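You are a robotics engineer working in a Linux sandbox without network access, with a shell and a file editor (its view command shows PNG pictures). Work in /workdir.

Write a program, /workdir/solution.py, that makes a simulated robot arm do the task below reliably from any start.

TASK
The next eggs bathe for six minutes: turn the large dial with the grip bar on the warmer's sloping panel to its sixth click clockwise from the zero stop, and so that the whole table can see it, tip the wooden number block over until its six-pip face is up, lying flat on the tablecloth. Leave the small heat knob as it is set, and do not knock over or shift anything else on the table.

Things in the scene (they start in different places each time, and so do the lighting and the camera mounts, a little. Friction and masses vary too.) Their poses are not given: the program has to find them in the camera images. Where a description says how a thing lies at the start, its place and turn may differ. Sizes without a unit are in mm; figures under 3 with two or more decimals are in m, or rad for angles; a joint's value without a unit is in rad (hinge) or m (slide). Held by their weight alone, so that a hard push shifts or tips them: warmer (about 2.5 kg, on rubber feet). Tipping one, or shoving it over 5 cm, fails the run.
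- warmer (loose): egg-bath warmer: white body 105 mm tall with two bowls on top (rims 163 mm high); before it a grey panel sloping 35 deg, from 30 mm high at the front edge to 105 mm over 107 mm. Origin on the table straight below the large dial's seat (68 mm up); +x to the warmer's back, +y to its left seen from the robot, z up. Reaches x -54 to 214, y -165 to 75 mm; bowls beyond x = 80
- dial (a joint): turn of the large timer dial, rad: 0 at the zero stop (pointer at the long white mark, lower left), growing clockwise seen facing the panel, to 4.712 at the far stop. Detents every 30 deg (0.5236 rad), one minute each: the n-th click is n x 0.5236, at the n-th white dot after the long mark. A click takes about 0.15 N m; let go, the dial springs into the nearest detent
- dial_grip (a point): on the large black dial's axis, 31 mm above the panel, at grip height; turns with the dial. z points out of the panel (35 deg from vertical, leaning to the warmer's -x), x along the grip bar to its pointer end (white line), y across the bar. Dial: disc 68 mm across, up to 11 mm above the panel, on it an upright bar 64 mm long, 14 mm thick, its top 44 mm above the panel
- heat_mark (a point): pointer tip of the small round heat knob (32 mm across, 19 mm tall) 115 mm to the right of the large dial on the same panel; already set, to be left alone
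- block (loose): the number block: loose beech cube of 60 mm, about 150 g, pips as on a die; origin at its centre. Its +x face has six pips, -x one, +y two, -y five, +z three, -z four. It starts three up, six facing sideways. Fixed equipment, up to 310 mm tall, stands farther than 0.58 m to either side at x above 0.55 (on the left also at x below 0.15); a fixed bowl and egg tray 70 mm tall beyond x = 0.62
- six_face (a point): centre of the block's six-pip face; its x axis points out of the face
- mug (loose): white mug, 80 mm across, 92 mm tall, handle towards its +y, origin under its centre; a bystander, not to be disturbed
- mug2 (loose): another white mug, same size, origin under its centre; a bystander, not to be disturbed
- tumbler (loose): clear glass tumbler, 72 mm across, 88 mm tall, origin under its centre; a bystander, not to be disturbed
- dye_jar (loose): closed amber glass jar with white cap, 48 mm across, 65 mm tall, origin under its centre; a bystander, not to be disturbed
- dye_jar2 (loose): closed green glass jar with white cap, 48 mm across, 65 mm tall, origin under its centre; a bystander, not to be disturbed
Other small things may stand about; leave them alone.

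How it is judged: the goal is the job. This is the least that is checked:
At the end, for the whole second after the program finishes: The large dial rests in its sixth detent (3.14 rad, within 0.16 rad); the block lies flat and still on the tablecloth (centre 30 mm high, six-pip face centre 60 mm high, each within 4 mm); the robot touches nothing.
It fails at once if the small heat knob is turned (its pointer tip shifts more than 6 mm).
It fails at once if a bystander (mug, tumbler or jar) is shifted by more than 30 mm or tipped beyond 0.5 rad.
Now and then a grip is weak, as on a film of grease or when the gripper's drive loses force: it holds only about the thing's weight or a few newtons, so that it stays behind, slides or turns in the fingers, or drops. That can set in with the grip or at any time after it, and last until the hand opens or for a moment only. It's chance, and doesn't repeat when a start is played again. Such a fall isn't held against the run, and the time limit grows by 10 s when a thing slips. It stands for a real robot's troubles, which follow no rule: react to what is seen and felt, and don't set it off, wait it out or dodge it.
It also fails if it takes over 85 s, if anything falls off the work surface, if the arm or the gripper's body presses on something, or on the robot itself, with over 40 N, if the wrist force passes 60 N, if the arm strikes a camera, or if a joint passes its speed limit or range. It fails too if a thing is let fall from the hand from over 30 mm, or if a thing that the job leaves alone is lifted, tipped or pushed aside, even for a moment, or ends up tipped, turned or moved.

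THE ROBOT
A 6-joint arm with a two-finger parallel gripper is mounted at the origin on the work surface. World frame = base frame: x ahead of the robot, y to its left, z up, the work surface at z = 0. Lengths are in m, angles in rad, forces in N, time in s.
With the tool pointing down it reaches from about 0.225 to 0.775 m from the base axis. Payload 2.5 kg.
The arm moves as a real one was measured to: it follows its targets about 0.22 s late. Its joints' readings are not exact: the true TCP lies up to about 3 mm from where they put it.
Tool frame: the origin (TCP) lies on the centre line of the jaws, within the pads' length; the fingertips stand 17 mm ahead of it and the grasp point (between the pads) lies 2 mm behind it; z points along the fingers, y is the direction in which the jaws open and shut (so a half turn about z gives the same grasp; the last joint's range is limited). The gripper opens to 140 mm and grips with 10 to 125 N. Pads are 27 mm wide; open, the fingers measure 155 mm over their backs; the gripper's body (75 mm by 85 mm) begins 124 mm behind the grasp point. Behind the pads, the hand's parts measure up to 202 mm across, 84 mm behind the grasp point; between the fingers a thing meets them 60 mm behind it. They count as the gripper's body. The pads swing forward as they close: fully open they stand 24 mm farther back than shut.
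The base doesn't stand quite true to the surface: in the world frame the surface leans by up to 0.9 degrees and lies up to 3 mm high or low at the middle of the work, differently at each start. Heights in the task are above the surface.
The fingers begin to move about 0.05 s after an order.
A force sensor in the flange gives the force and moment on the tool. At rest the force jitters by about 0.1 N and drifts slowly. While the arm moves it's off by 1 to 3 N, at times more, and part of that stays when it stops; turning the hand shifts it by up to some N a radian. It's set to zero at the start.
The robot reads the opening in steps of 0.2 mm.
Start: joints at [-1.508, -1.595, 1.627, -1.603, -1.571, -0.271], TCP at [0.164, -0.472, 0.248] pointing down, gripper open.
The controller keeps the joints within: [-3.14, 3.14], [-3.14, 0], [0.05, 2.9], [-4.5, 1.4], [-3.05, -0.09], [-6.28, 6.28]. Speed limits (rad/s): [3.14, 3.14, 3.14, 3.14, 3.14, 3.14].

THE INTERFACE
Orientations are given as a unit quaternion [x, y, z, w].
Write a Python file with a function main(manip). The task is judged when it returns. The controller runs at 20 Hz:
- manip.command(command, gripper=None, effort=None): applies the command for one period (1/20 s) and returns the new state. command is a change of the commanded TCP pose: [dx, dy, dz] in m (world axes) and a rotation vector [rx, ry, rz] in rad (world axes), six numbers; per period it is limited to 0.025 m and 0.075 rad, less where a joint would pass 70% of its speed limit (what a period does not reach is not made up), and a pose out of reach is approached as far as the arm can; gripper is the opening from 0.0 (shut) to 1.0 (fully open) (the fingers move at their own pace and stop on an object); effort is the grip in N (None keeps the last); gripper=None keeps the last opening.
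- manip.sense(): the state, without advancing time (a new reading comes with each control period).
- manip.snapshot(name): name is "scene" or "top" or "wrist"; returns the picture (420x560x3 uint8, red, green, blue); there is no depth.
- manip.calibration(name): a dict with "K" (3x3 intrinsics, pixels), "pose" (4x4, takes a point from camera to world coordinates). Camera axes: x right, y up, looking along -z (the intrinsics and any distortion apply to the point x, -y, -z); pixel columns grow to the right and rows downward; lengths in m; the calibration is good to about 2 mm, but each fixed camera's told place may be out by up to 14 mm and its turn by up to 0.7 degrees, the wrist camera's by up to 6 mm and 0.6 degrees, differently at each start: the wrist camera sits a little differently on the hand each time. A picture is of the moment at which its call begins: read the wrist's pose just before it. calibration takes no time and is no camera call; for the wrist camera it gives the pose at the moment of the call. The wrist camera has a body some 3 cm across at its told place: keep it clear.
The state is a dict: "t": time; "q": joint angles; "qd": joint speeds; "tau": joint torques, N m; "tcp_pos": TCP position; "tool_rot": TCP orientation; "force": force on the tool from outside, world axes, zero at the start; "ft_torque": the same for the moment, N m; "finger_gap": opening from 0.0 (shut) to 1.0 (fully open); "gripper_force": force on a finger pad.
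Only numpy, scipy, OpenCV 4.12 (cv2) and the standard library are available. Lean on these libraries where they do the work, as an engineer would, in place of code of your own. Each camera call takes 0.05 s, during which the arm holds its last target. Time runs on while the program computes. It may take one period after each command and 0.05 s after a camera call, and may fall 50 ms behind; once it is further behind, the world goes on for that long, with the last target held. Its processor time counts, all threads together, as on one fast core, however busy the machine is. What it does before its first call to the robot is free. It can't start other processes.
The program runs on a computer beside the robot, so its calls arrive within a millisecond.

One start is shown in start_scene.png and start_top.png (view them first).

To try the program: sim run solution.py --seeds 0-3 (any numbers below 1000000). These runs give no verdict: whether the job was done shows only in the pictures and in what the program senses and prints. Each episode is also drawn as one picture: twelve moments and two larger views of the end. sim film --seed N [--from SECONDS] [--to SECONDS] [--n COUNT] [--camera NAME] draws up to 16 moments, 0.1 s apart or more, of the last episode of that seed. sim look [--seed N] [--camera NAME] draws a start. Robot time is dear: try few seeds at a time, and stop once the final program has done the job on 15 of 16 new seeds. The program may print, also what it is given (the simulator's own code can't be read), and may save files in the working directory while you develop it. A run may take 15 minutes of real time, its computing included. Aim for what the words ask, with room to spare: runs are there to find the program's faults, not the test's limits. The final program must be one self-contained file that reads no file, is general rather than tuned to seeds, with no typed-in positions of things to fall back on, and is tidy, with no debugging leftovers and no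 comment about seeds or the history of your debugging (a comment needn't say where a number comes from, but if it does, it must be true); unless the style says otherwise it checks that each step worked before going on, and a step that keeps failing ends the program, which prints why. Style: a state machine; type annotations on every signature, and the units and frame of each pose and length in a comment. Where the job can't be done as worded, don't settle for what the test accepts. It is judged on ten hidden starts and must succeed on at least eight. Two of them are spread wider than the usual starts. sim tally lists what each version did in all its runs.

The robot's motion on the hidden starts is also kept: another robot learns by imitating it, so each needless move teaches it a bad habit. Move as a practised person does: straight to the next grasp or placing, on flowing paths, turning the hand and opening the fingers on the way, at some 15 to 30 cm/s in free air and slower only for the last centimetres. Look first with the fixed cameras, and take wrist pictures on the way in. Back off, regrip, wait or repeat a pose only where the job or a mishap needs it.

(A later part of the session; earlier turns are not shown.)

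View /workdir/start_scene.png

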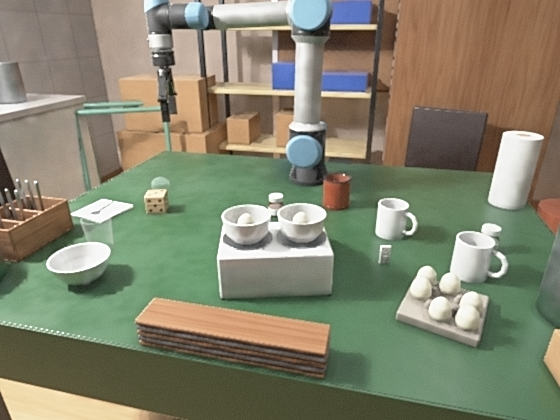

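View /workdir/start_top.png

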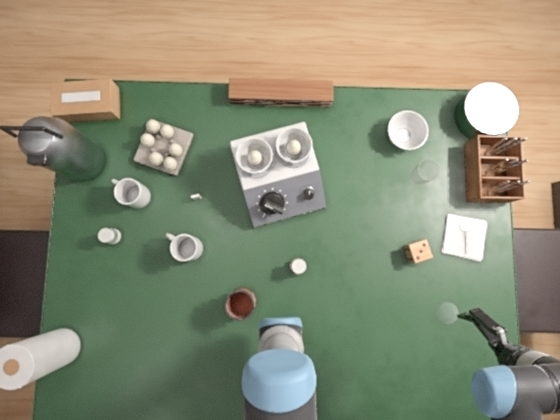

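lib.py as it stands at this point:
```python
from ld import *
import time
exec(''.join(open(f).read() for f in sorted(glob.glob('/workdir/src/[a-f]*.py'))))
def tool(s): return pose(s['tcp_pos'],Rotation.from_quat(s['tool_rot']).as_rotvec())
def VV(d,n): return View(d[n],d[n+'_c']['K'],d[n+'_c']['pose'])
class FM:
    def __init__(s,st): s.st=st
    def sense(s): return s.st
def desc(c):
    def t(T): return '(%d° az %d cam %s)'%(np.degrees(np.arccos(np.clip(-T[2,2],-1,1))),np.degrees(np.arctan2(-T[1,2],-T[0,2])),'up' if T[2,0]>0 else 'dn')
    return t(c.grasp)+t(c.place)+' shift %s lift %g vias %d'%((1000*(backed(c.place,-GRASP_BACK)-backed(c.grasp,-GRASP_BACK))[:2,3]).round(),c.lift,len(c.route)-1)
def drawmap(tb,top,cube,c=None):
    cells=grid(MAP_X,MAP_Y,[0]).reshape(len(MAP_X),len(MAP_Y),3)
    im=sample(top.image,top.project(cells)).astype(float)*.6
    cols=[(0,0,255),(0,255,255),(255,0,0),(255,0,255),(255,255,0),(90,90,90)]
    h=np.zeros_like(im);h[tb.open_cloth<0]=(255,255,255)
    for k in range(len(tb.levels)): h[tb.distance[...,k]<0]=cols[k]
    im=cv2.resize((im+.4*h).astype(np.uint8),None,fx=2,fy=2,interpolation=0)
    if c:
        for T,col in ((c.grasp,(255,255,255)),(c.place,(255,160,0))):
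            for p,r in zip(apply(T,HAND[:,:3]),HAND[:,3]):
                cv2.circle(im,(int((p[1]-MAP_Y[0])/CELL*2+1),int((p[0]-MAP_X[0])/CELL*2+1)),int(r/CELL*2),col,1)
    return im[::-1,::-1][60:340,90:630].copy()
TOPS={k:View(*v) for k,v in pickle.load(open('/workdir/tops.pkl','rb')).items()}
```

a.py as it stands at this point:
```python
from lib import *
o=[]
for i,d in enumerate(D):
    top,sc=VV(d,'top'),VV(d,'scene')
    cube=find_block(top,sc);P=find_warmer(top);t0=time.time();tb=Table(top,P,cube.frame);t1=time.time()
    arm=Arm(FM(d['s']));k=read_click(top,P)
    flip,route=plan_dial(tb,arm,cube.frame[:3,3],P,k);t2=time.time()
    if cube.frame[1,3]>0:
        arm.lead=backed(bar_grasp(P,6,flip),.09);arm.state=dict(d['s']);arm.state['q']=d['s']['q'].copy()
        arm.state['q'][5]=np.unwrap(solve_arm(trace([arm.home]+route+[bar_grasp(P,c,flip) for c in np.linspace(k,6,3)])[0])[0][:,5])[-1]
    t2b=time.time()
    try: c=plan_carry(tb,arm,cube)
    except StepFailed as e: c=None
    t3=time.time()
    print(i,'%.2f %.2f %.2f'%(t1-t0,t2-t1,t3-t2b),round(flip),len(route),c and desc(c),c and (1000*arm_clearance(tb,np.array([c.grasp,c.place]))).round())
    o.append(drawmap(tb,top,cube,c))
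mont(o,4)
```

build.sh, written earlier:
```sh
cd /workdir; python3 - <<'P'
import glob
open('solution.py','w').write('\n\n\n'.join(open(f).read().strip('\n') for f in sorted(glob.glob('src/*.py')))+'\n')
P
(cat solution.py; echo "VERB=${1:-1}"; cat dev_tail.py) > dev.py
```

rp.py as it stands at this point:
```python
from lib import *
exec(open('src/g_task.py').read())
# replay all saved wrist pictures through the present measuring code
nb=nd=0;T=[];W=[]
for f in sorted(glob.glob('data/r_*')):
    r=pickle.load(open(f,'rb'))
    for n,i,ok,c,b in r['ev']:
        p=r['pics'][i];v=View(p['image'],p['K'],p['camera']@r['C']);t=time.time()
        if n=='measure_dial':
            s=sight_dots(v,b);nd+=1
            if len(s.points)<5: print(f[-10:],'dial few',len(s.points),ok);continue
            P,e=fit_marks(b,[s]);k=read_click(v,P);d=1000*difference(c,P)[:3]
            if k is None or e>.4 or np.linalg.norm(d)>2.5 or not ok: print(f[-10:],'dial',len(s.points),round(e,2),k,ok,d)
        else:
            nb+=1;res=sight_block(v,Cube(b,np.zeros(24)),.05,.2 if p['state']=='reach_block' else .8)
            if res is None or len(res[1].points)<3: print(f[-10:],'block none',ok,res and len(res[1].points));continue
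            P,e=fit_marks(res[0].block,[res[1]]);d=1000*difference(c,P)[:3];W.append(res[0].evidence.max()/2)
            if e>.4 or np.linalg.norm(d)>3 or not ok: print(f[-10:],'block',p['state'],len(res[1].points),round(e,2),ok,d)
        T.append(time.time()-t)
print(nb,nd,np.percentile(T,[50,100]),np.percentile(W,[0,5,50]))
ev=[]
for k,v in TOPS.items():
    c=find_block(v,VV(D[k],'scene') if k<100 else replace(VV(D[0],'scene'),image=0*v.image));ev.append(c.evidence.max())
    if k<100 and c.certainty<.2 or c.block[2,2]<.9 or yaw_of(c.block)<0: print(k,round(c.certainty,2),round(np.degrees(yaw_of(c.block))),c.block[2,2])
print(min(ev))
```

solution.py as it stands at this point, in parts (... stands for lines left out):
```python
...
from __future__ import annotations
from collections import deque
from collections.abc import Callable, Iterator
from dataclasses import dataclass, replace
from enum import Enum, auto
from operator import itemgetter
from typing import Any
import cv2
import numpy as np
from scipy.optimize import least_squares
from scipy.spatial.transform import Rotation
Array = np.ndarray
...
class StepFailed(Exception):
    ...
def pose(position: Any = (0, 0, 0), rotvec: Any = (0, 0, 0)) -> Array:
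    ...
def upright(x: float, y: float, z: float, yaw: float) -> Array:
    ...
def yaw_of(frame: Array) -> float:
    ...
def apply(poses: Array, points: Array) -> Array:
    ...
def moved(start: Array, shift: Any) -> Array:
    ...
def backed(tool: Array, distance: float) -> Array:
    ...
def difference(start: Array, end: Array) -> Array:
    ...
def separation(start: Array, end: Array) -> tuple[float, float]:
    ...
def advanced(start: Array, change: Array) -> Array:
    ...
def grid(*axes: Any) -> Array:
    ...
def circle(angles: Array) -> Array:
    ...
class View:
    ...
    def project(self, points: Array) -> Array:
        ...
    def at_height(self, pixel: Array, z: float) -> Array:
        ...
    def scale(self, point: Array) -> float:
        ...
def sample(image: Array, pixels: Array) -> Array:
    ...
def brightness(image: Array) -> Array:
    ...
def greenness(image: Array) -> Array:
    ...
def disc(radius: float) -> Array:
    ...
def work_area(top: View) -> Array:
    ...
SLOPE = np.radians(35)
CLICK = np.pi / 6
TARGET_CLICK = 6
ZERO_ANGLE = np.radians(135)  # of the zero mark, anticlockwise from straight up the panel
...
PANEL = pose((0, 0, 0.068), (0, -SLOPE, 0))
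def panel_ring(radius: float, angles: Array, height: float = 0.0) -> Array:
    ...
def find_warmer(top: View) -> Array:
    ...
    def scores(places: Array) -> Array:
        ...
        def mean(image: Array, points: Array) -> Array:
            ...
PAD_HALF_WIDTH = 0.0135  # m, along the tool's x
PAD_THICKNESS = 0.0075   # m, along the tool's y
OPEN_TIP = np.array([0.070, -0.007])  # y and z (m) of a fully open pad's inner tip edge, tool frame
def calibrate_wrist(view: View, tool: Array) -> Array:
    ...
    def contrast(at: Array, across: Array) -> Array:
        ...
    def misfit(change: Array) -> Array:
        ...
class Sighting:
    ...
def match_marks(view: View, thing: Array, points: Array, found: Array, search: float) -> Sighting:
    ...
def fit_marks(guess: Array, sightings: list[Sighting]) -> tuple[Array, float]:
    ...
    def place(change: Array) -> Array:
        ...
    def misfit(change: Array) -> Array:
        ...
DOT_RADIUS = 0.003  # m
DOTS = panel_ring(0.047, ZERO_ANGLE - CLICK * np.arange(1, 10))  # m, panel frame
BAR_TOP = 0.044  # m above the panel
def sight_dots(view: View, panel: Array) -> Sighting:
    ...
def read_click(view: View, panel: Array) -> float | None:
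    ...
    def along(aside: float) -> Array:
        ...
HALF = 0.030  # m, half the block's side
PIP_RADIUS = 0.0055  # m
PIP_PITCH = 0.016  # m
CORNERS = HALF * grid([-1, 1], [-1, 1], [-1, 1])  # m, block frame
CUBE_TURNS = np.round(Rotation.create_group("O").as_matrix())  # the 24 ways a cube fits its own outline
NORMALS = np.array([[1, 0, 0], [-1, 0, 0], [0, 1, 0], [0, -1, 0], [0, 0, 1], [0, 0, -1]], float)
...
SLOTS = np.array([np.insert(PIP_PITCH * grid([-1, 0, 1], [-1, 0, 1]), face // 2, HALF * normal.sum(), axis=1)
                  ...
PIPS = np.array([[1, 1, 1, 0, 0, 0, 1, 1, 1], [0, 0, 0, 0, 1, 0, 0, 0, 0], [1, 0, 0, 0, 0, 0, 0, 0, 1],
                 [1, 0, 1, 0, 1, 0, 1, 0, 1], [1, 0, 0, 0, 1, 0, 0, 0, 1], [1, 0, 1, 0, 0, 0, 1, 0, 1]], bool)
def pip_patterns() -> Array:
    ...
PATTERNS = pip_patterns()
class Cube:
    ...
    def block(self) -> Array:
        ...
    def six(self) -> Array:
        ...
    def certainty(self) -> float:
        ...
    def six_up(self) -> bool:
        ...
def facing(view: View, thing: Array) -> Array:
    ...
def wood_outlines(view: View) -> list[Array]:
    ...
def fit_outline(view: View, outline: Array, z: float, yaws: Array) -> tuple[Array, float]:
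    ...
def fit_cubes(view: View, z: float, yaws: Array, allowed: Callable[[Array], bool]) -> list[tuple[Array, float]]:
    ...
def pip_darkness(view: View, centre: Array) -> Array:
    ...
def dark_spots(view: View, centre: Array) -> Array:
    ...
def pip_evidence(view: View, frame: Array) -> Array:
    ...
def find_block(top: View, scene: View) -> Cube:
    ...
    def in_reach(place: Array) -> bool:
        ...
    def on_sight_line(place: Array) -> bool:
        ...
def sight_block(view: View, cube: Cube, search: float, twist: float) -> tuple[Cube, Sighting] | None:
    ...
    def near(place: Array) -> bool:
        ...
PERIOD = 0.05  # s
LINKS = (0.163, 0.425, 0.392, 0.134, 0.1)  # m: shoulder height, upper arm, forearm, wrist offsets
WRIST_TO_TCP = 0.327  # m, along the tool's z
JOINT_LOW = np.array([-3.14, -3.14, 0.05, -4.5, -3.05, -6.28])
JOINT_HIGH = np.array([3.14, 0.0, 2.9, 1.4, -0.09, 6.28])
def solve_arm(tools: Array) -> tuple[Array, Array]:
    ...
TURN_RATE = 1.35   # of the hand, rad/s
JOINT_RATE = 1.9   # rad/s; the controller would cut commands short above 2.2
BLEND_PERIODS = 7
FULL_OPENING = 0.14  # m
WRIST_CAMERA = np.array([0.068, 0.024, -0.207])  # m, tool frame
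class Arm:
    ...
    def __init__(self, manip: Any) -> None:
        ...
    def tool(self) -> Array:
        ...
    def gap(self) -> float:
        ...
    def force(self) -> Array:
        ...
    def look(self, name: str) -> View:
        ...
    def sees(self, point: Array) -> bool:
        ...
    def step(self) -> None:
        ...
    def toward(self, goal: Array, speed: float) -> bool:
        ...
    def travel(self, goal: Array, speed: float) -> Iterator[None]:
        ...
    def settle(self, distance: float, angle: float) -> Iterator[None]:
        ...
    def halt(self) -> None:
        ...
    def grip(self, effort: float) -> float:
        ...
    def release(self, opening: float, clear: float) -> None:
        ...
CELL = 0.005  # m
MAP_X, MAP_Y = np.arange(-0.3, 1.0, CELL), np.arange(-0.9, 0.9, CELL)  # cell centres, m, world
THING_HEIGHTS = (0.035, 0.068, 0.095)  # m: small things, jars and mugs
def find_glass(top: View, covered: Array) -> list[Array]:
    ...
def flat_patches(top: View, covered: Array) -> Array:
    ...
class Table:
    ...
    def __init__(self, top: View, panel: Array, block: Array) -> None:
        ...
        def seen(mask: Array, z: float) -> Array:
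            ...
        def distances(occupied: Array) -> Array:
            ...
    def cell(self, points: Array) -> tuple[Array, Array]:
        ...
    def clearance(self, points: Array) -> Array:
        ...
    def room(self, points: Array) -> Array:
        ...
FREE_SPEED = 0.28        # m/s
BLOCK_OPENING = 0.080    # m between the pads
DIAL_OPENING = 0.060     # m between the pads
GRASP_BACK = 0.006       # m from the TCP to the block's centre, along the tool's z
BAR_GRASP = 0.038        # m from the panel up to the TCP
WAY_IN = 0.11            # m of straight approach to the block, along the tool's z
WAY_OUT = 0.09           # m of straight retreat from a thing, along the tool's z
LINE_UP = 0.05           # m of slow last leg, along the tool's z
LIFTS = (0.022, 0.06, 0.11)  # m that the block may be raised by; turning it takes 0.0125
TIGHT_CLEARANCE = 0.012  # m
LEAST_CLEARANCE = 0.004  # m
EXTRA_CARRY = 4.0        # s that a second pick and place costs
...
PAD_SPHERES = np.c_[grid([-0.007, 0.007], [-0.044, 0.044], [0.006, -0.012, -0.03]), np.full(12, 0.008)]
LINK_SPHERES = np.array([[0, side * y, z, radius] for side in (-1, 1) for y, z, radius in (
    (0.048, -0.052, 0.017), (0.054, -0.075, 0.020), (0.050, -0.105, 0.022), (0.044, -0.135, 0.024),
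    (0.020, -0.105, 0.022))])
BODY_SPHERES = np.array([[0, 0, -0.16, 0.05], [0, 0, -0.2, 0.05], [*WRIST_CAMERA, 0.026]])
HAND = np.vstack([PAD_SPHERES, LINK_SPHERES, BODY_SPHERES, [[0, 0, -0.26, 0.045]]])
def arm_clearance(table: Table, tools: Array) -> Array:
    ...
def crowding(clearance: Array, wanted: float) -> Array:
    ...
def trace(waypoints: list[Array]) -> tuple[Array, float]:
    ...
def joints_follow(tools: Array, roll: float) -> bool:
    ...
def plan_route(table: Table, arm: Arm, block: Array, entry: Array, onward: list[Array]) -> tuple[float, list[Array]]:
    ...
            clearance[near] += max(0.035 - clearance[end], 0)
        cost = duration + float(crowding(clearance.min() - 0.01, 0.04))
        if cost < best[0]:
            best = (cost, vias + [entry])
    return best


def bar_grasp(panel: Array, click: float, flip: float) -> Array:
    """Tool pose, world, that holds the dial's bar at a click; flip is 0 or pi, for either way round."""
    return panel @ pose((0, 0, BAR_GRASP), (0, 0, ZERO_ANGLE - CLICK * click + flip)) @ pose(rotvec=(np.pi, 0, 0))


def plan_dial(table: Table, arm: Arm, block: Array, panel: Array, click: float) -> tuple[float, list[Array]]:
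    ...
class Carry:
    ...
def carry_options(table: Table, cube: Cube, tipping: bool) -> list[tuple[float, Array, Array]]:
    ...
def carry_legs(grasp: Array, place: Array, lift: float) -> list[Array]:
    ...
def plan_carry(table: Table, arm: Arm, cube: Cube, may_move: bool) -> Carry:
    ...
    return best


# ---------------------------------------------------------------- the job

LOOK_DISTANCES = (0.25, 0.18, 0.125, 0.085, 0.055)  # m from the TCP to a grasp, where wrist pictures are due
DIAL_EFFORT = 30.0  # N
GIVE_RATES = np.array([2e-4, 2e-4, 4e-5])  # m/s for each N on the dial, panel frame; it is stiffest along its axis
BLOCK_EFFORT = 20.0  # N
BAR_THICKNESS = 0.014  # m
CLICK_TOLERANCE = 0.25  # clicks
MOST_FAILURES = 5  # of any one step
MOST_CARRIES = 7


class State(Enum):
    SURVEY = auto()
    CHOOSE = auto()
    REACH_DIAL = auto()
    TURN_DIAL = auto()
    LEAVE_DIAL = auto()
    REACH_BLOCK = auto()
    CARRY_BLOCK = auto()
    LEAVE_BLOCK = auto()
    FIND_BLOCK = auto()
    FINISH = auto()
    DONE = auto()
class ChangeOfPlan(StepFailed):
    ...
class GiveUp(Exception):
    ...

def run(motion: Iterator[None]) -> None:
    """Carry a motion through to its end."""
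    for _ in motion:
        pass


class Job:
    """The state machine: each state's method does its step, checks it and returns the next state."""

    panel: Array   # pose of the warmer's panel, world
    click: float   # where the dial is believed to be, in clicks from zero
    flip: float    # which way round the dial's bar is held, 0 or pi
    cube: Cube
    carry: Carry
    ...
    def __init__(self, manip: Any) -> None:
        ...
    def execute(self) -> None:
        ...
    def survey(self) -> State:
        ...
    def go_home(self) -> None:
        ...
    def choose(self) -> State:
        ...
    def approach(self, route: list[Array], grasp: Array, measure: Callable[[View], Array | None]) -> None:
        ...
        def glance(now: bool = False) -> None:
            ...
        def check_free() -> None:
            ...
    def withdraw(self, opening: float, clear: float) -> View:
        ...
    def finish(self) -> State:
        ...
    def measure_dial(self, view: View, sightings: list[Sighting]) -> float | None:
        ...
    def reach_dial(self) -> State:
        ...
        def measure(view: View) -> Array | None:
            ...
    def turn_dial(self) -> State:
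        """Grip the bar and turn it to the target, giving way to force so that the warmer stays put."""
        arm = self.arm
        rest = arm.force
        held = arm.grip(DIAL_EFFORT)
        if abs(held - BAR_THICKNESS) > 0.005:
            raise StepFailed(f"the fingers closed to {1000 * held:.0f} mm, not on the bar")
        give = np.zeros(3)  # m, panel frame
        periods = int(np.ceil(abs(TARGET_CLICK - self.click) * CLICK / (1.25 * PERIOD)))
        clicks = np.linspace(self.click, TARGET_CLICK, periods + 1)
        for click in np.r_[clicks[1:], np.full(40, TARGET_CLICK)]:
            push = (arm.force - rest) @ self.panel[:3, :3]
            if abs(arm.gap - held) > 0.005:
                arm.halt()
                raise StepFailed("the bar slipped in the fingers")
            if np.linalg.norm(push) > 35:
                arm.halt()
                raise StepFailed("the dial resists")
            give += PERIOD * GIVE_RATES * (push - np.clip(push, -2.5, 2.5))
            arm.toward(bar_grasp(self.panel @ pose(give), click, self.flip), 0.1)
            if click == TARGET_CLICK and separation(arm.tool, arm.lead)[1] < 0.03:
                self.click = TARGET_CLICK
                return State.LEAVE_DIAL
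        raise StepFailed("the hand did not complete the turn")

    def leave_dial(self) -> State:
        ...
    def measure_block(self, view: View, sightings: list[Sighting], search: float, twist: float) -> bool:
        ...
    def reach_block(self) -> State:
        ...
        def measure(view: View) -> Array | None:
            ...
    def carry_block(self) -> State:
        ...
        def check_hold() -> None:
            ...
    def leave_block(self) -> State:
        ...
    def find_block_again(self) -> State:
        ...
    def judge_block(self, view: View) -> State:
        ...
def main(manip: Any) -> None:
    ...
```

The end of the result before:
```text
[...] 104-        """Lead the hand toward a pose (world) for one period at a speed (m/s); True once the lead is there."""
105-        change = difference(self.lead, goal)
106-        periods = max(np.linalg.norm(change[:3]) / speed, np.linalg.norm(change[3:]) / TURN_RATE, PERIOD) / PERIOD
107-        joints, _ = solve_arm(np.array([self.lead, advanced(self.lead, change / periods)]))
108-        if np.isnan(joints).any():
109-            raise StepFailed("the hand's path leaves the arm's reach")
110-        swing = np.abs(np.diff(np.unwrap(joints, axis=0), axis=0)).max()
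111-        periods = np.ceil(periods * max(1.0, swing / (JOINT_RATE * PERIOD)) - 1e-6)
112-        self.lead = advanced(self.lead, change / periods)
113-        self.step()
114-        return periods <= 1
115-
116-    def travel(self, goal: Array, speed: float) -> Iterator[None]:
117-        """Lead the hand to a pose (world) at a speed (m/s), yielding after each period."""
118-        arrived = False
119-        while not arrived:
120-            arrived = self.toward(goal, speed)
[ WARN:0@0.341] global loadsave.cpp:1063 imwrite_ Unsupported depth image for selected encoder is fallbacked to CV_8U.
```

```bash
cd /workdir && grep -n "BLEND_PERIODS =" src/*.py; cat > adm.py <<'E'
from lib import *
import itertools
from scipy.signal import lfilter
# identify lag model from a logged turn: lead angle -> actual angle
r=pickle.load(open('data/r_1799227533635206281.pkl','rb'))
L=[l for l in r['log'] if l[0]=='turn_dial'];R0=L[0][3][:3,:3]
ang=lambda T:np.unwrap(np.arctan2(T[:,:3,0]@R0[:,1],T[:,:3,0]@R0[:,0]))
u=ang(np.array([l[3] for l in L]));y=ang(np.array([tool(l[1]) for l in L]))
i=np.argmax(np.abs(u)>1e-3);h=np.diff(np.r_[0,np.diff(y[i-1:i+22])/np.diff(u)[i+2]]);h/=h.sum();print(np.round(h,2),(h*(1+np.arange(len(h)))).sum()*.05)
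rng=np.random.default_rng(0)
def sim(ctl,k,Fs,e,c0,w=1.25):
    n=int(np.ceil(np.pi/w/.05));th=np.r_[np.linspace(0,np.pi,n+1)[1:],np.full(12,np.pi)]
    U=[0j]*len(h);A=[0.]*len(h);x=0j;a=0;W=0j;st={};mx=0;Fm=0;bias=complex(*rng.normal(0,.7,2))
    for t in th:
        F=k*(W+c0-e+e*np.exp(1j*a)-x)
        if abs(F)>Fs: W-=(abs(F)-Fs)/k*F/abs(F);F*=Fs/abs(F)
        mx=max(mx,abs(W));Fm=max(Fm,abs(F))
        U.append(ctl(st,F+bias+complex(*rng.normal(0,.6,2)),x,a,t));A.append(t)
        x=np.dot(h,U[::-1][:len(h)]);a=np.dot(h,A[::-1][:len(h)])
    return mx,Fm
db=lambda F,d:F-complex(np.clip(F.real,-d,d),np.clip(F.imag,-d,d))
def P(g,d):
    def c(s,F,x,a,t): s['g']=s.get('g',0)+.05*g*db(F,d);return s['g']
    return c
def PI(g,d,g2):
    def c(s,F,x,a,t):
        p=db(F,d);s['e']=s.get('e',0)+.05*g2*(p*np.exp(-1j*a)).imag
        s['g']=s.get('g',0)+.05*g*p+s['e']*(np.exp(1j*t)-np.exp(1j*s.get('t',0)));s['t']=t;return s['g']
    return c
def KF(kh,se,q,rr):
    def c(s,F,x,a,t):
        if not s: s['x']=np.zeros(3);s['P']=np.diag([.5,.5,se])**2
        H=lambda a:np.array([[1,0,np.cos(a)-1],[0,1,np.sin(a)]])
        z=x+F/kh;Hm=H(a);s['P']+=np.diag(q)**2
        K=s['P']@Hm.T@np.linalg.inv(Hm@s['P']@Hm.T+rr**2*np.eye(2));s['x']+=K@([z.real,z.imag]-Hm@s['x']);s['P']-=K@Hm@s['P']
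        return complex(*(H(t)@s['x']))
    return c
C={'now':P(.2,2.5),'P.2/1':P(.2,1),'P.3':P(.3,2.5),'PI':PI(.2,2.5,.2),'PI2':PI(.15,1.5,.15),'PI3':PI(.2,2.5,.4)}
for kh in (6,10,15):
  for q in ((.05,.05,.1),(.1,.1,.3)): C['KF%d %s'%(kh,q)]=KF(kh,1.5,q,.15)
for nm,c in C.items():
    print('%-22s'%nm,' | '.join(' '.join('%.1f/%2.0f'%tuple(np.mean([sim(c,k,Fs,e,.3j) for _ in range(4)],0)) for e in (0,1,2.5,4)) for k,Fs in ((10,7),(25,7),(10,20),(25,20))))
E
python3 adm.py
```

```text
src/e_arm.py:37:BLEND_PERIODS = 7
[-0.    0.01  0.04  0.07  0.09  0.11  0.12  0.13  0.12  0.1   0.07  0.05  0.04  0.02  0.01  0.01  0.01  0.    0.    0.    0.   -0.  ] 0.4152903203198398
now                    0.0/ 3 0.7/ 7 3.9/ 7 6.6/ 7 | 0.0/ 7 0.9/ 7 3.7/ 7 6.9/ 7 | 0.0/ 3 0.0/10 0.2/20 3.1/20 | 0.0/ 8 0.0/13 0.7/20 3.3/20
P.2/1                  0.0/ 3 0.3/ 7 3.3/ 7 6.1/ 7 | 0.0/ 7 0.3/ 7 3.4/ 7 6.1/ 7 | 0.0/ 3 0.0/ 9 0.0/20 2.6/20 | 0.0/ 8 0.0/11 0.5/20 2.8/20
P.3                    0.0/ 3 0.3/ 7 3.3/ 7 6.1/ 7 | 0.0/ 7 0.4/ 7 3.1/ 7 6.4/ 7 | 0.0/ 3 0.0/ 9 0.0/18 1.4/20 | 0.0/ 8 0.0/13 0.3/20 1.5/20
PI                     0.0/ 3 0.1/ 7 2.8/ 7 5.3/ 7 | 0.0/ 7 0.1/ 7 2.3/ 7 5.0/ 7 | 0.0/ 3 0.0/ 9 0.0/19 1.0/20 | 0.0/ 8 0.0/ 8 0.1/20 1.0/20
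PI2                    0.0/ 3 0.0/ 7 2.8/ 7 5.4/ 7 | 0.1/ 7 0.1/ 7 2.1/ 7 5.2/ 7 | 0.0/ 3 0.0/ 8 0.0/18 1.2/20 | 0.0/11 0.0/ 8 0.2/20 1.4/20
PI3                    0.0/ 3 0.1/ 7 1.8/ 7 4.7/ 7 | 0.4/ 7 0.1/ 7 1.2/ 7 4.0/ 7 | 0.0/ 3 0.0/ 8 0.0/18 0.6/20 | 0.1/20 0.0/ 8 0.6/20 0.6/20
KF6 (0.05, 0.05, 0.1)  0.0/ 3 0.0/ 3 0.0/ 5 0.0/ 7 | 2.0/ 7 2.0/ 7 1.6/ 7 1.4/ 7 | 0.0/ 3 0.0/ 4 0.0/ 5 0.0/ 8 | 1.0/20 1.0/20 1.3/20 1.2/20
KF6 (0.1, 0.1, 0.3)    0.0/ 3 0.0/ 3 0.0/ 5 0.2/ 7 | 0.9/ 7 1.0/ 7 1.3/ 7 1.2/ 7 | 0.0/ 3 0.0/ 4 0.0/ 5 0.0/ 8 | 1.5/20 1.3/20 1.2/20 1.3/20
KF10 (0.05, 0.05, 0.1) 0.0/ 3 0.0/ 3 0.1/ 7 0.5/ 7 | 0.5/ 7 0.2/ 7 0.2/ 7 0.9/ 7 | 0.0/ 3 0.0/ 3 0.0/ 6 0.0/11 | 0.1/20 0.0/18 0.0/16 0.2/20
KF10 (0.1, 0.1, 0.3)   0.0/ 3 0.0/ 3 0.1/ 7 0.6/ 7 | 0.2/ 7 0.2/ 7 0.2/ 7 0.8/ 7 | 0.0/ 3 0.0/ 3 0.0/ 7 0.0/11 | 0.0/16 0.0/13 0.0/13 0.0/20
KF15 (0.05, 0.05, 0.1) 0.0/ 3 0.0/ 4 0.3/ 7 2.4/ 7 | 0.0/ 7 0.0/ 7 0.4/ 7 2.3/ 7 | 0.0/ 3 0.0/ 4 0.0/ 9 0.0/14 | 0.0/ 8 0.0/ 8 0.0/13 0.0/19
KF15 (0.1, 0.1, 0.3)   0.0/ 3 0.0/ 4 0.3/ 7 2.2/ 7 | 0.0/ 7 0.0/ 7 0.3/ 7 3.0/ 7 | 0.0/ 3 0.0/ 4 0.0/ 9 0.0/15 | 0.0/ 8 0.0/ 8 0.0/13 0.0/20
```

```bash
cd /workdir && cp -r src src_v13 && grep -n "def bar_grasp" -A8 src/*.py && python3 - <<'E'
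p='src/g_task.py';s=open(p).read()
s=s.replace('''GIVE_RATES = np.array([2e-4, 2e-4, 4e-5])  # m/s for each N on the dial, panel frame; it is stiffest along its axis
''','''SIDE_STIFFNESS = 13e3  # N/m between the hand and the gripped dial, across its axis
AXIAL_GIVE = 4e-5  # m/s that the hand yields for each N along the dial's axis
''')
s=s.replace('''class Job:
''','''class Give:
    """How the hand yields to the gripped dial so as not to drag the warmer.

    The bar is held a little off the dial's axis, so the place where the hand feels no side force goes
    round a small circle as it turns. A Kalman filter tracks that place and the circle's radius.
    """

    def __init__(self, panel: Array, tool: Array) -> None:
        """Start from the poses (world) of the panel and of the tool on the bar."""
        self.panel = panel
        self.first_bar = (tool[:3, 0] @ panel[:3, :3])[:2]
        self.height = 0.0  # m, along the panel's z
        self.filter = cv2.KalmanFilter(3, 2, 0, cv2.CV_64F)  # x, y, radius; m, panel frame
        self.filter.errorCovPost = np.diag([5e-4, 5e-4, 1.5e-3]) ** 2
        self.filter.processNoiseCov = np.diag([5e-5, 5e-5, 1e-4]) ** 2
        self.filter.measurementNoiseCov = np.diag([1.5e-4, 1.5e-4]) ** 2

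    def model(self, tool: Array) -> Array:
        """The matrix that takes the filter's state to the force-free place for a tool pose (world)."""
        return np.c_[np.eye(2), (tool[:3, 0] @ self.panel[:3, :3])[:2] - self.first_bar]

    def feel(self, tool: Array, force: Array) -> None:
        """Take in one period's force (N, world) at a measured tool pose (world)."""
        push = force @ self.panel[:3, :3]
        place = apply(np.linalg.inv(self.panel), tool[:3, 3])
        self.height += PERIOD * AXIAL_GIVE * (push[2] - np.clip(push[2], -2.5, 2.5))
        self.filter.measurementMatrix = self.model(tool)
        self.filter.predict()
        self.filter.correct((place + push / SIDE_STIFFNESS)[:2, None])

    def eased(self, grasp: Array) -> Array:
        """A grasp on the dial's axis (tool pose, world), moved to where it should feel no force."""
        return moved(grasp, self.panel[:3, :3] @ np.append(self.model(grasp) @ self.filter.statePost, self.height))


class Job:
''')
s=s.replace('''        give = np.zeros(3)  # m, panel frame
''','''        give = Give(self.panel, arm.tool)
''')
s=s.replace('''            push = (arm.force - rest) @ self.panel[:3, :3]
            if abs''','''            if abs''')
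s=s.replace("np.linalg.norm(push) > 35","np.linalg.norm(arm.force - rest) > 35")
s=s.replace('''            give += PERIOD * GIVE_RATES * (push - np.clip(push, -2.5, 2.5))
            arm.toward(bar_grasp(self.panel @ pose(give), click, self.flip), 0.1)
''','''            give.feel(arm.tool, arm.force - rest)
            arm.toward(give.eased(bar_grasp(self.panel, click, self.flip)), 0.1)
''')
open(p,'w').write(s)
E
sh build.sh 0; grep -n "^def apply" -A5 solution.py; python3 - <<'E'
exec(open('/workdir/solution.py').read())
P=pose((.5,0,.068))@PANEL;T=bar_grasp(P,0,0);g=Give(P,T)
print(np.linalg.inv(P)@T)
for i in range(3): g.feel(T,P[:3,:3]@[5,0,0.]);print(g.filter.statePost.ravel(),difference(T,g.eased(T)))
E
```

```text
src/f_plan.py:204:def bar_grasp(panel: Array, click: float, flip: float) -> Array:
src/f_plan.py-205-    """Tool pose, world, that holds the dial's bar at a click; flip is 0 or pi, for either way round."""
src/f_plan.py-206-    return panel @ pose((0, 0, BAR_GRASP), (0, 0, ZERO_ANGLE - CLICK * click + flip)) @ pose(rotvec=(np.pi, 0, 0))
src/f_plan.py-207-
src/f_plan.py-208-
src/f_plan.py-209-def plan_dial(table: Table, arm: Arm, block: Array, panel: Array, click: float) -> tuple[float, list[Array]]:
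src/f_plan.py-210-    """Which way round (0 or pi) to hold the dial's bar, and the route (tool poses, world) to it."""
src/f_plan.py-211-    for from_above in (False, True):  # come in along the dial's axis, or from above if that is too near the base
src/f_plan.py-212-        options = []
48:def apply(poses: Array, points: Array) -> Array:
49-    """Points (n x 3, m) taken through one pose, or through each of a stack of poses."""
50-    return points @ np.swapaxes(poses[..., :3, :3], -1, -2) + poses[..., None, :3, 3]
51-
52-
53-def moved(start: Array, shift: Any) -> Array:
[[-7.07106781e-01  7.07106781e-01  1.66936684e-16  5.55111512e-17]
 [ 7.07106781e-01  7.07106781e-01  8.65956056e-17  0.00000000e+00]
 [-3.54924822e-17  1.71908701e-16 -1.00000000e+00  3.80000000e-02]
 [ 0.00000000e+00  0.00000000e+00  0.00000000e+00  1.00000000e+00]]
Traceback (most recent call last):
  File "<stdin>", line 4, in <module>
  File "<string>", line 1072, in feel
cv2.error: OpenCV(4.12.0) /io/opencv/modules/core/src/matmul.dispatch.cpp:384: error: (-215:Assertion failed) C.type() == type in function 'gemm'
```

```bash
cd /workdir && sed -i 's/place = apply(np.linalg.inv(self.panel), tool\[:3, 3\])/place = (np.linalg.inv(self.panel) @ tool)[:3, 3]/' src/g_task.py && sh build.sh 0 && python3 - <<'E'
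exec(open('/workdir/solution.py').read())
P=pose((.5,0,.068))@PANEL;T=bar_grasp(P,0,0);g=Give(P,T)
for i in range(3): g.feel(T,P[:3,:3]@[5,0,0.]);print(g.filter.statePost.ravel(),difference(T,g.eased(T)))
E
```

```text
[0.00035315 0.         0.        ] [0.00028928 0.         0.00020256 0.         0.         0.        ]
[0.00036911 0.         0.        ] [0.00030236 0.         0.00021171 0.         0.         0.        ]
[0.00037503 0.         0.        ] [0.00030721 0.         0.00021511 0.         0.         0.        ]
```

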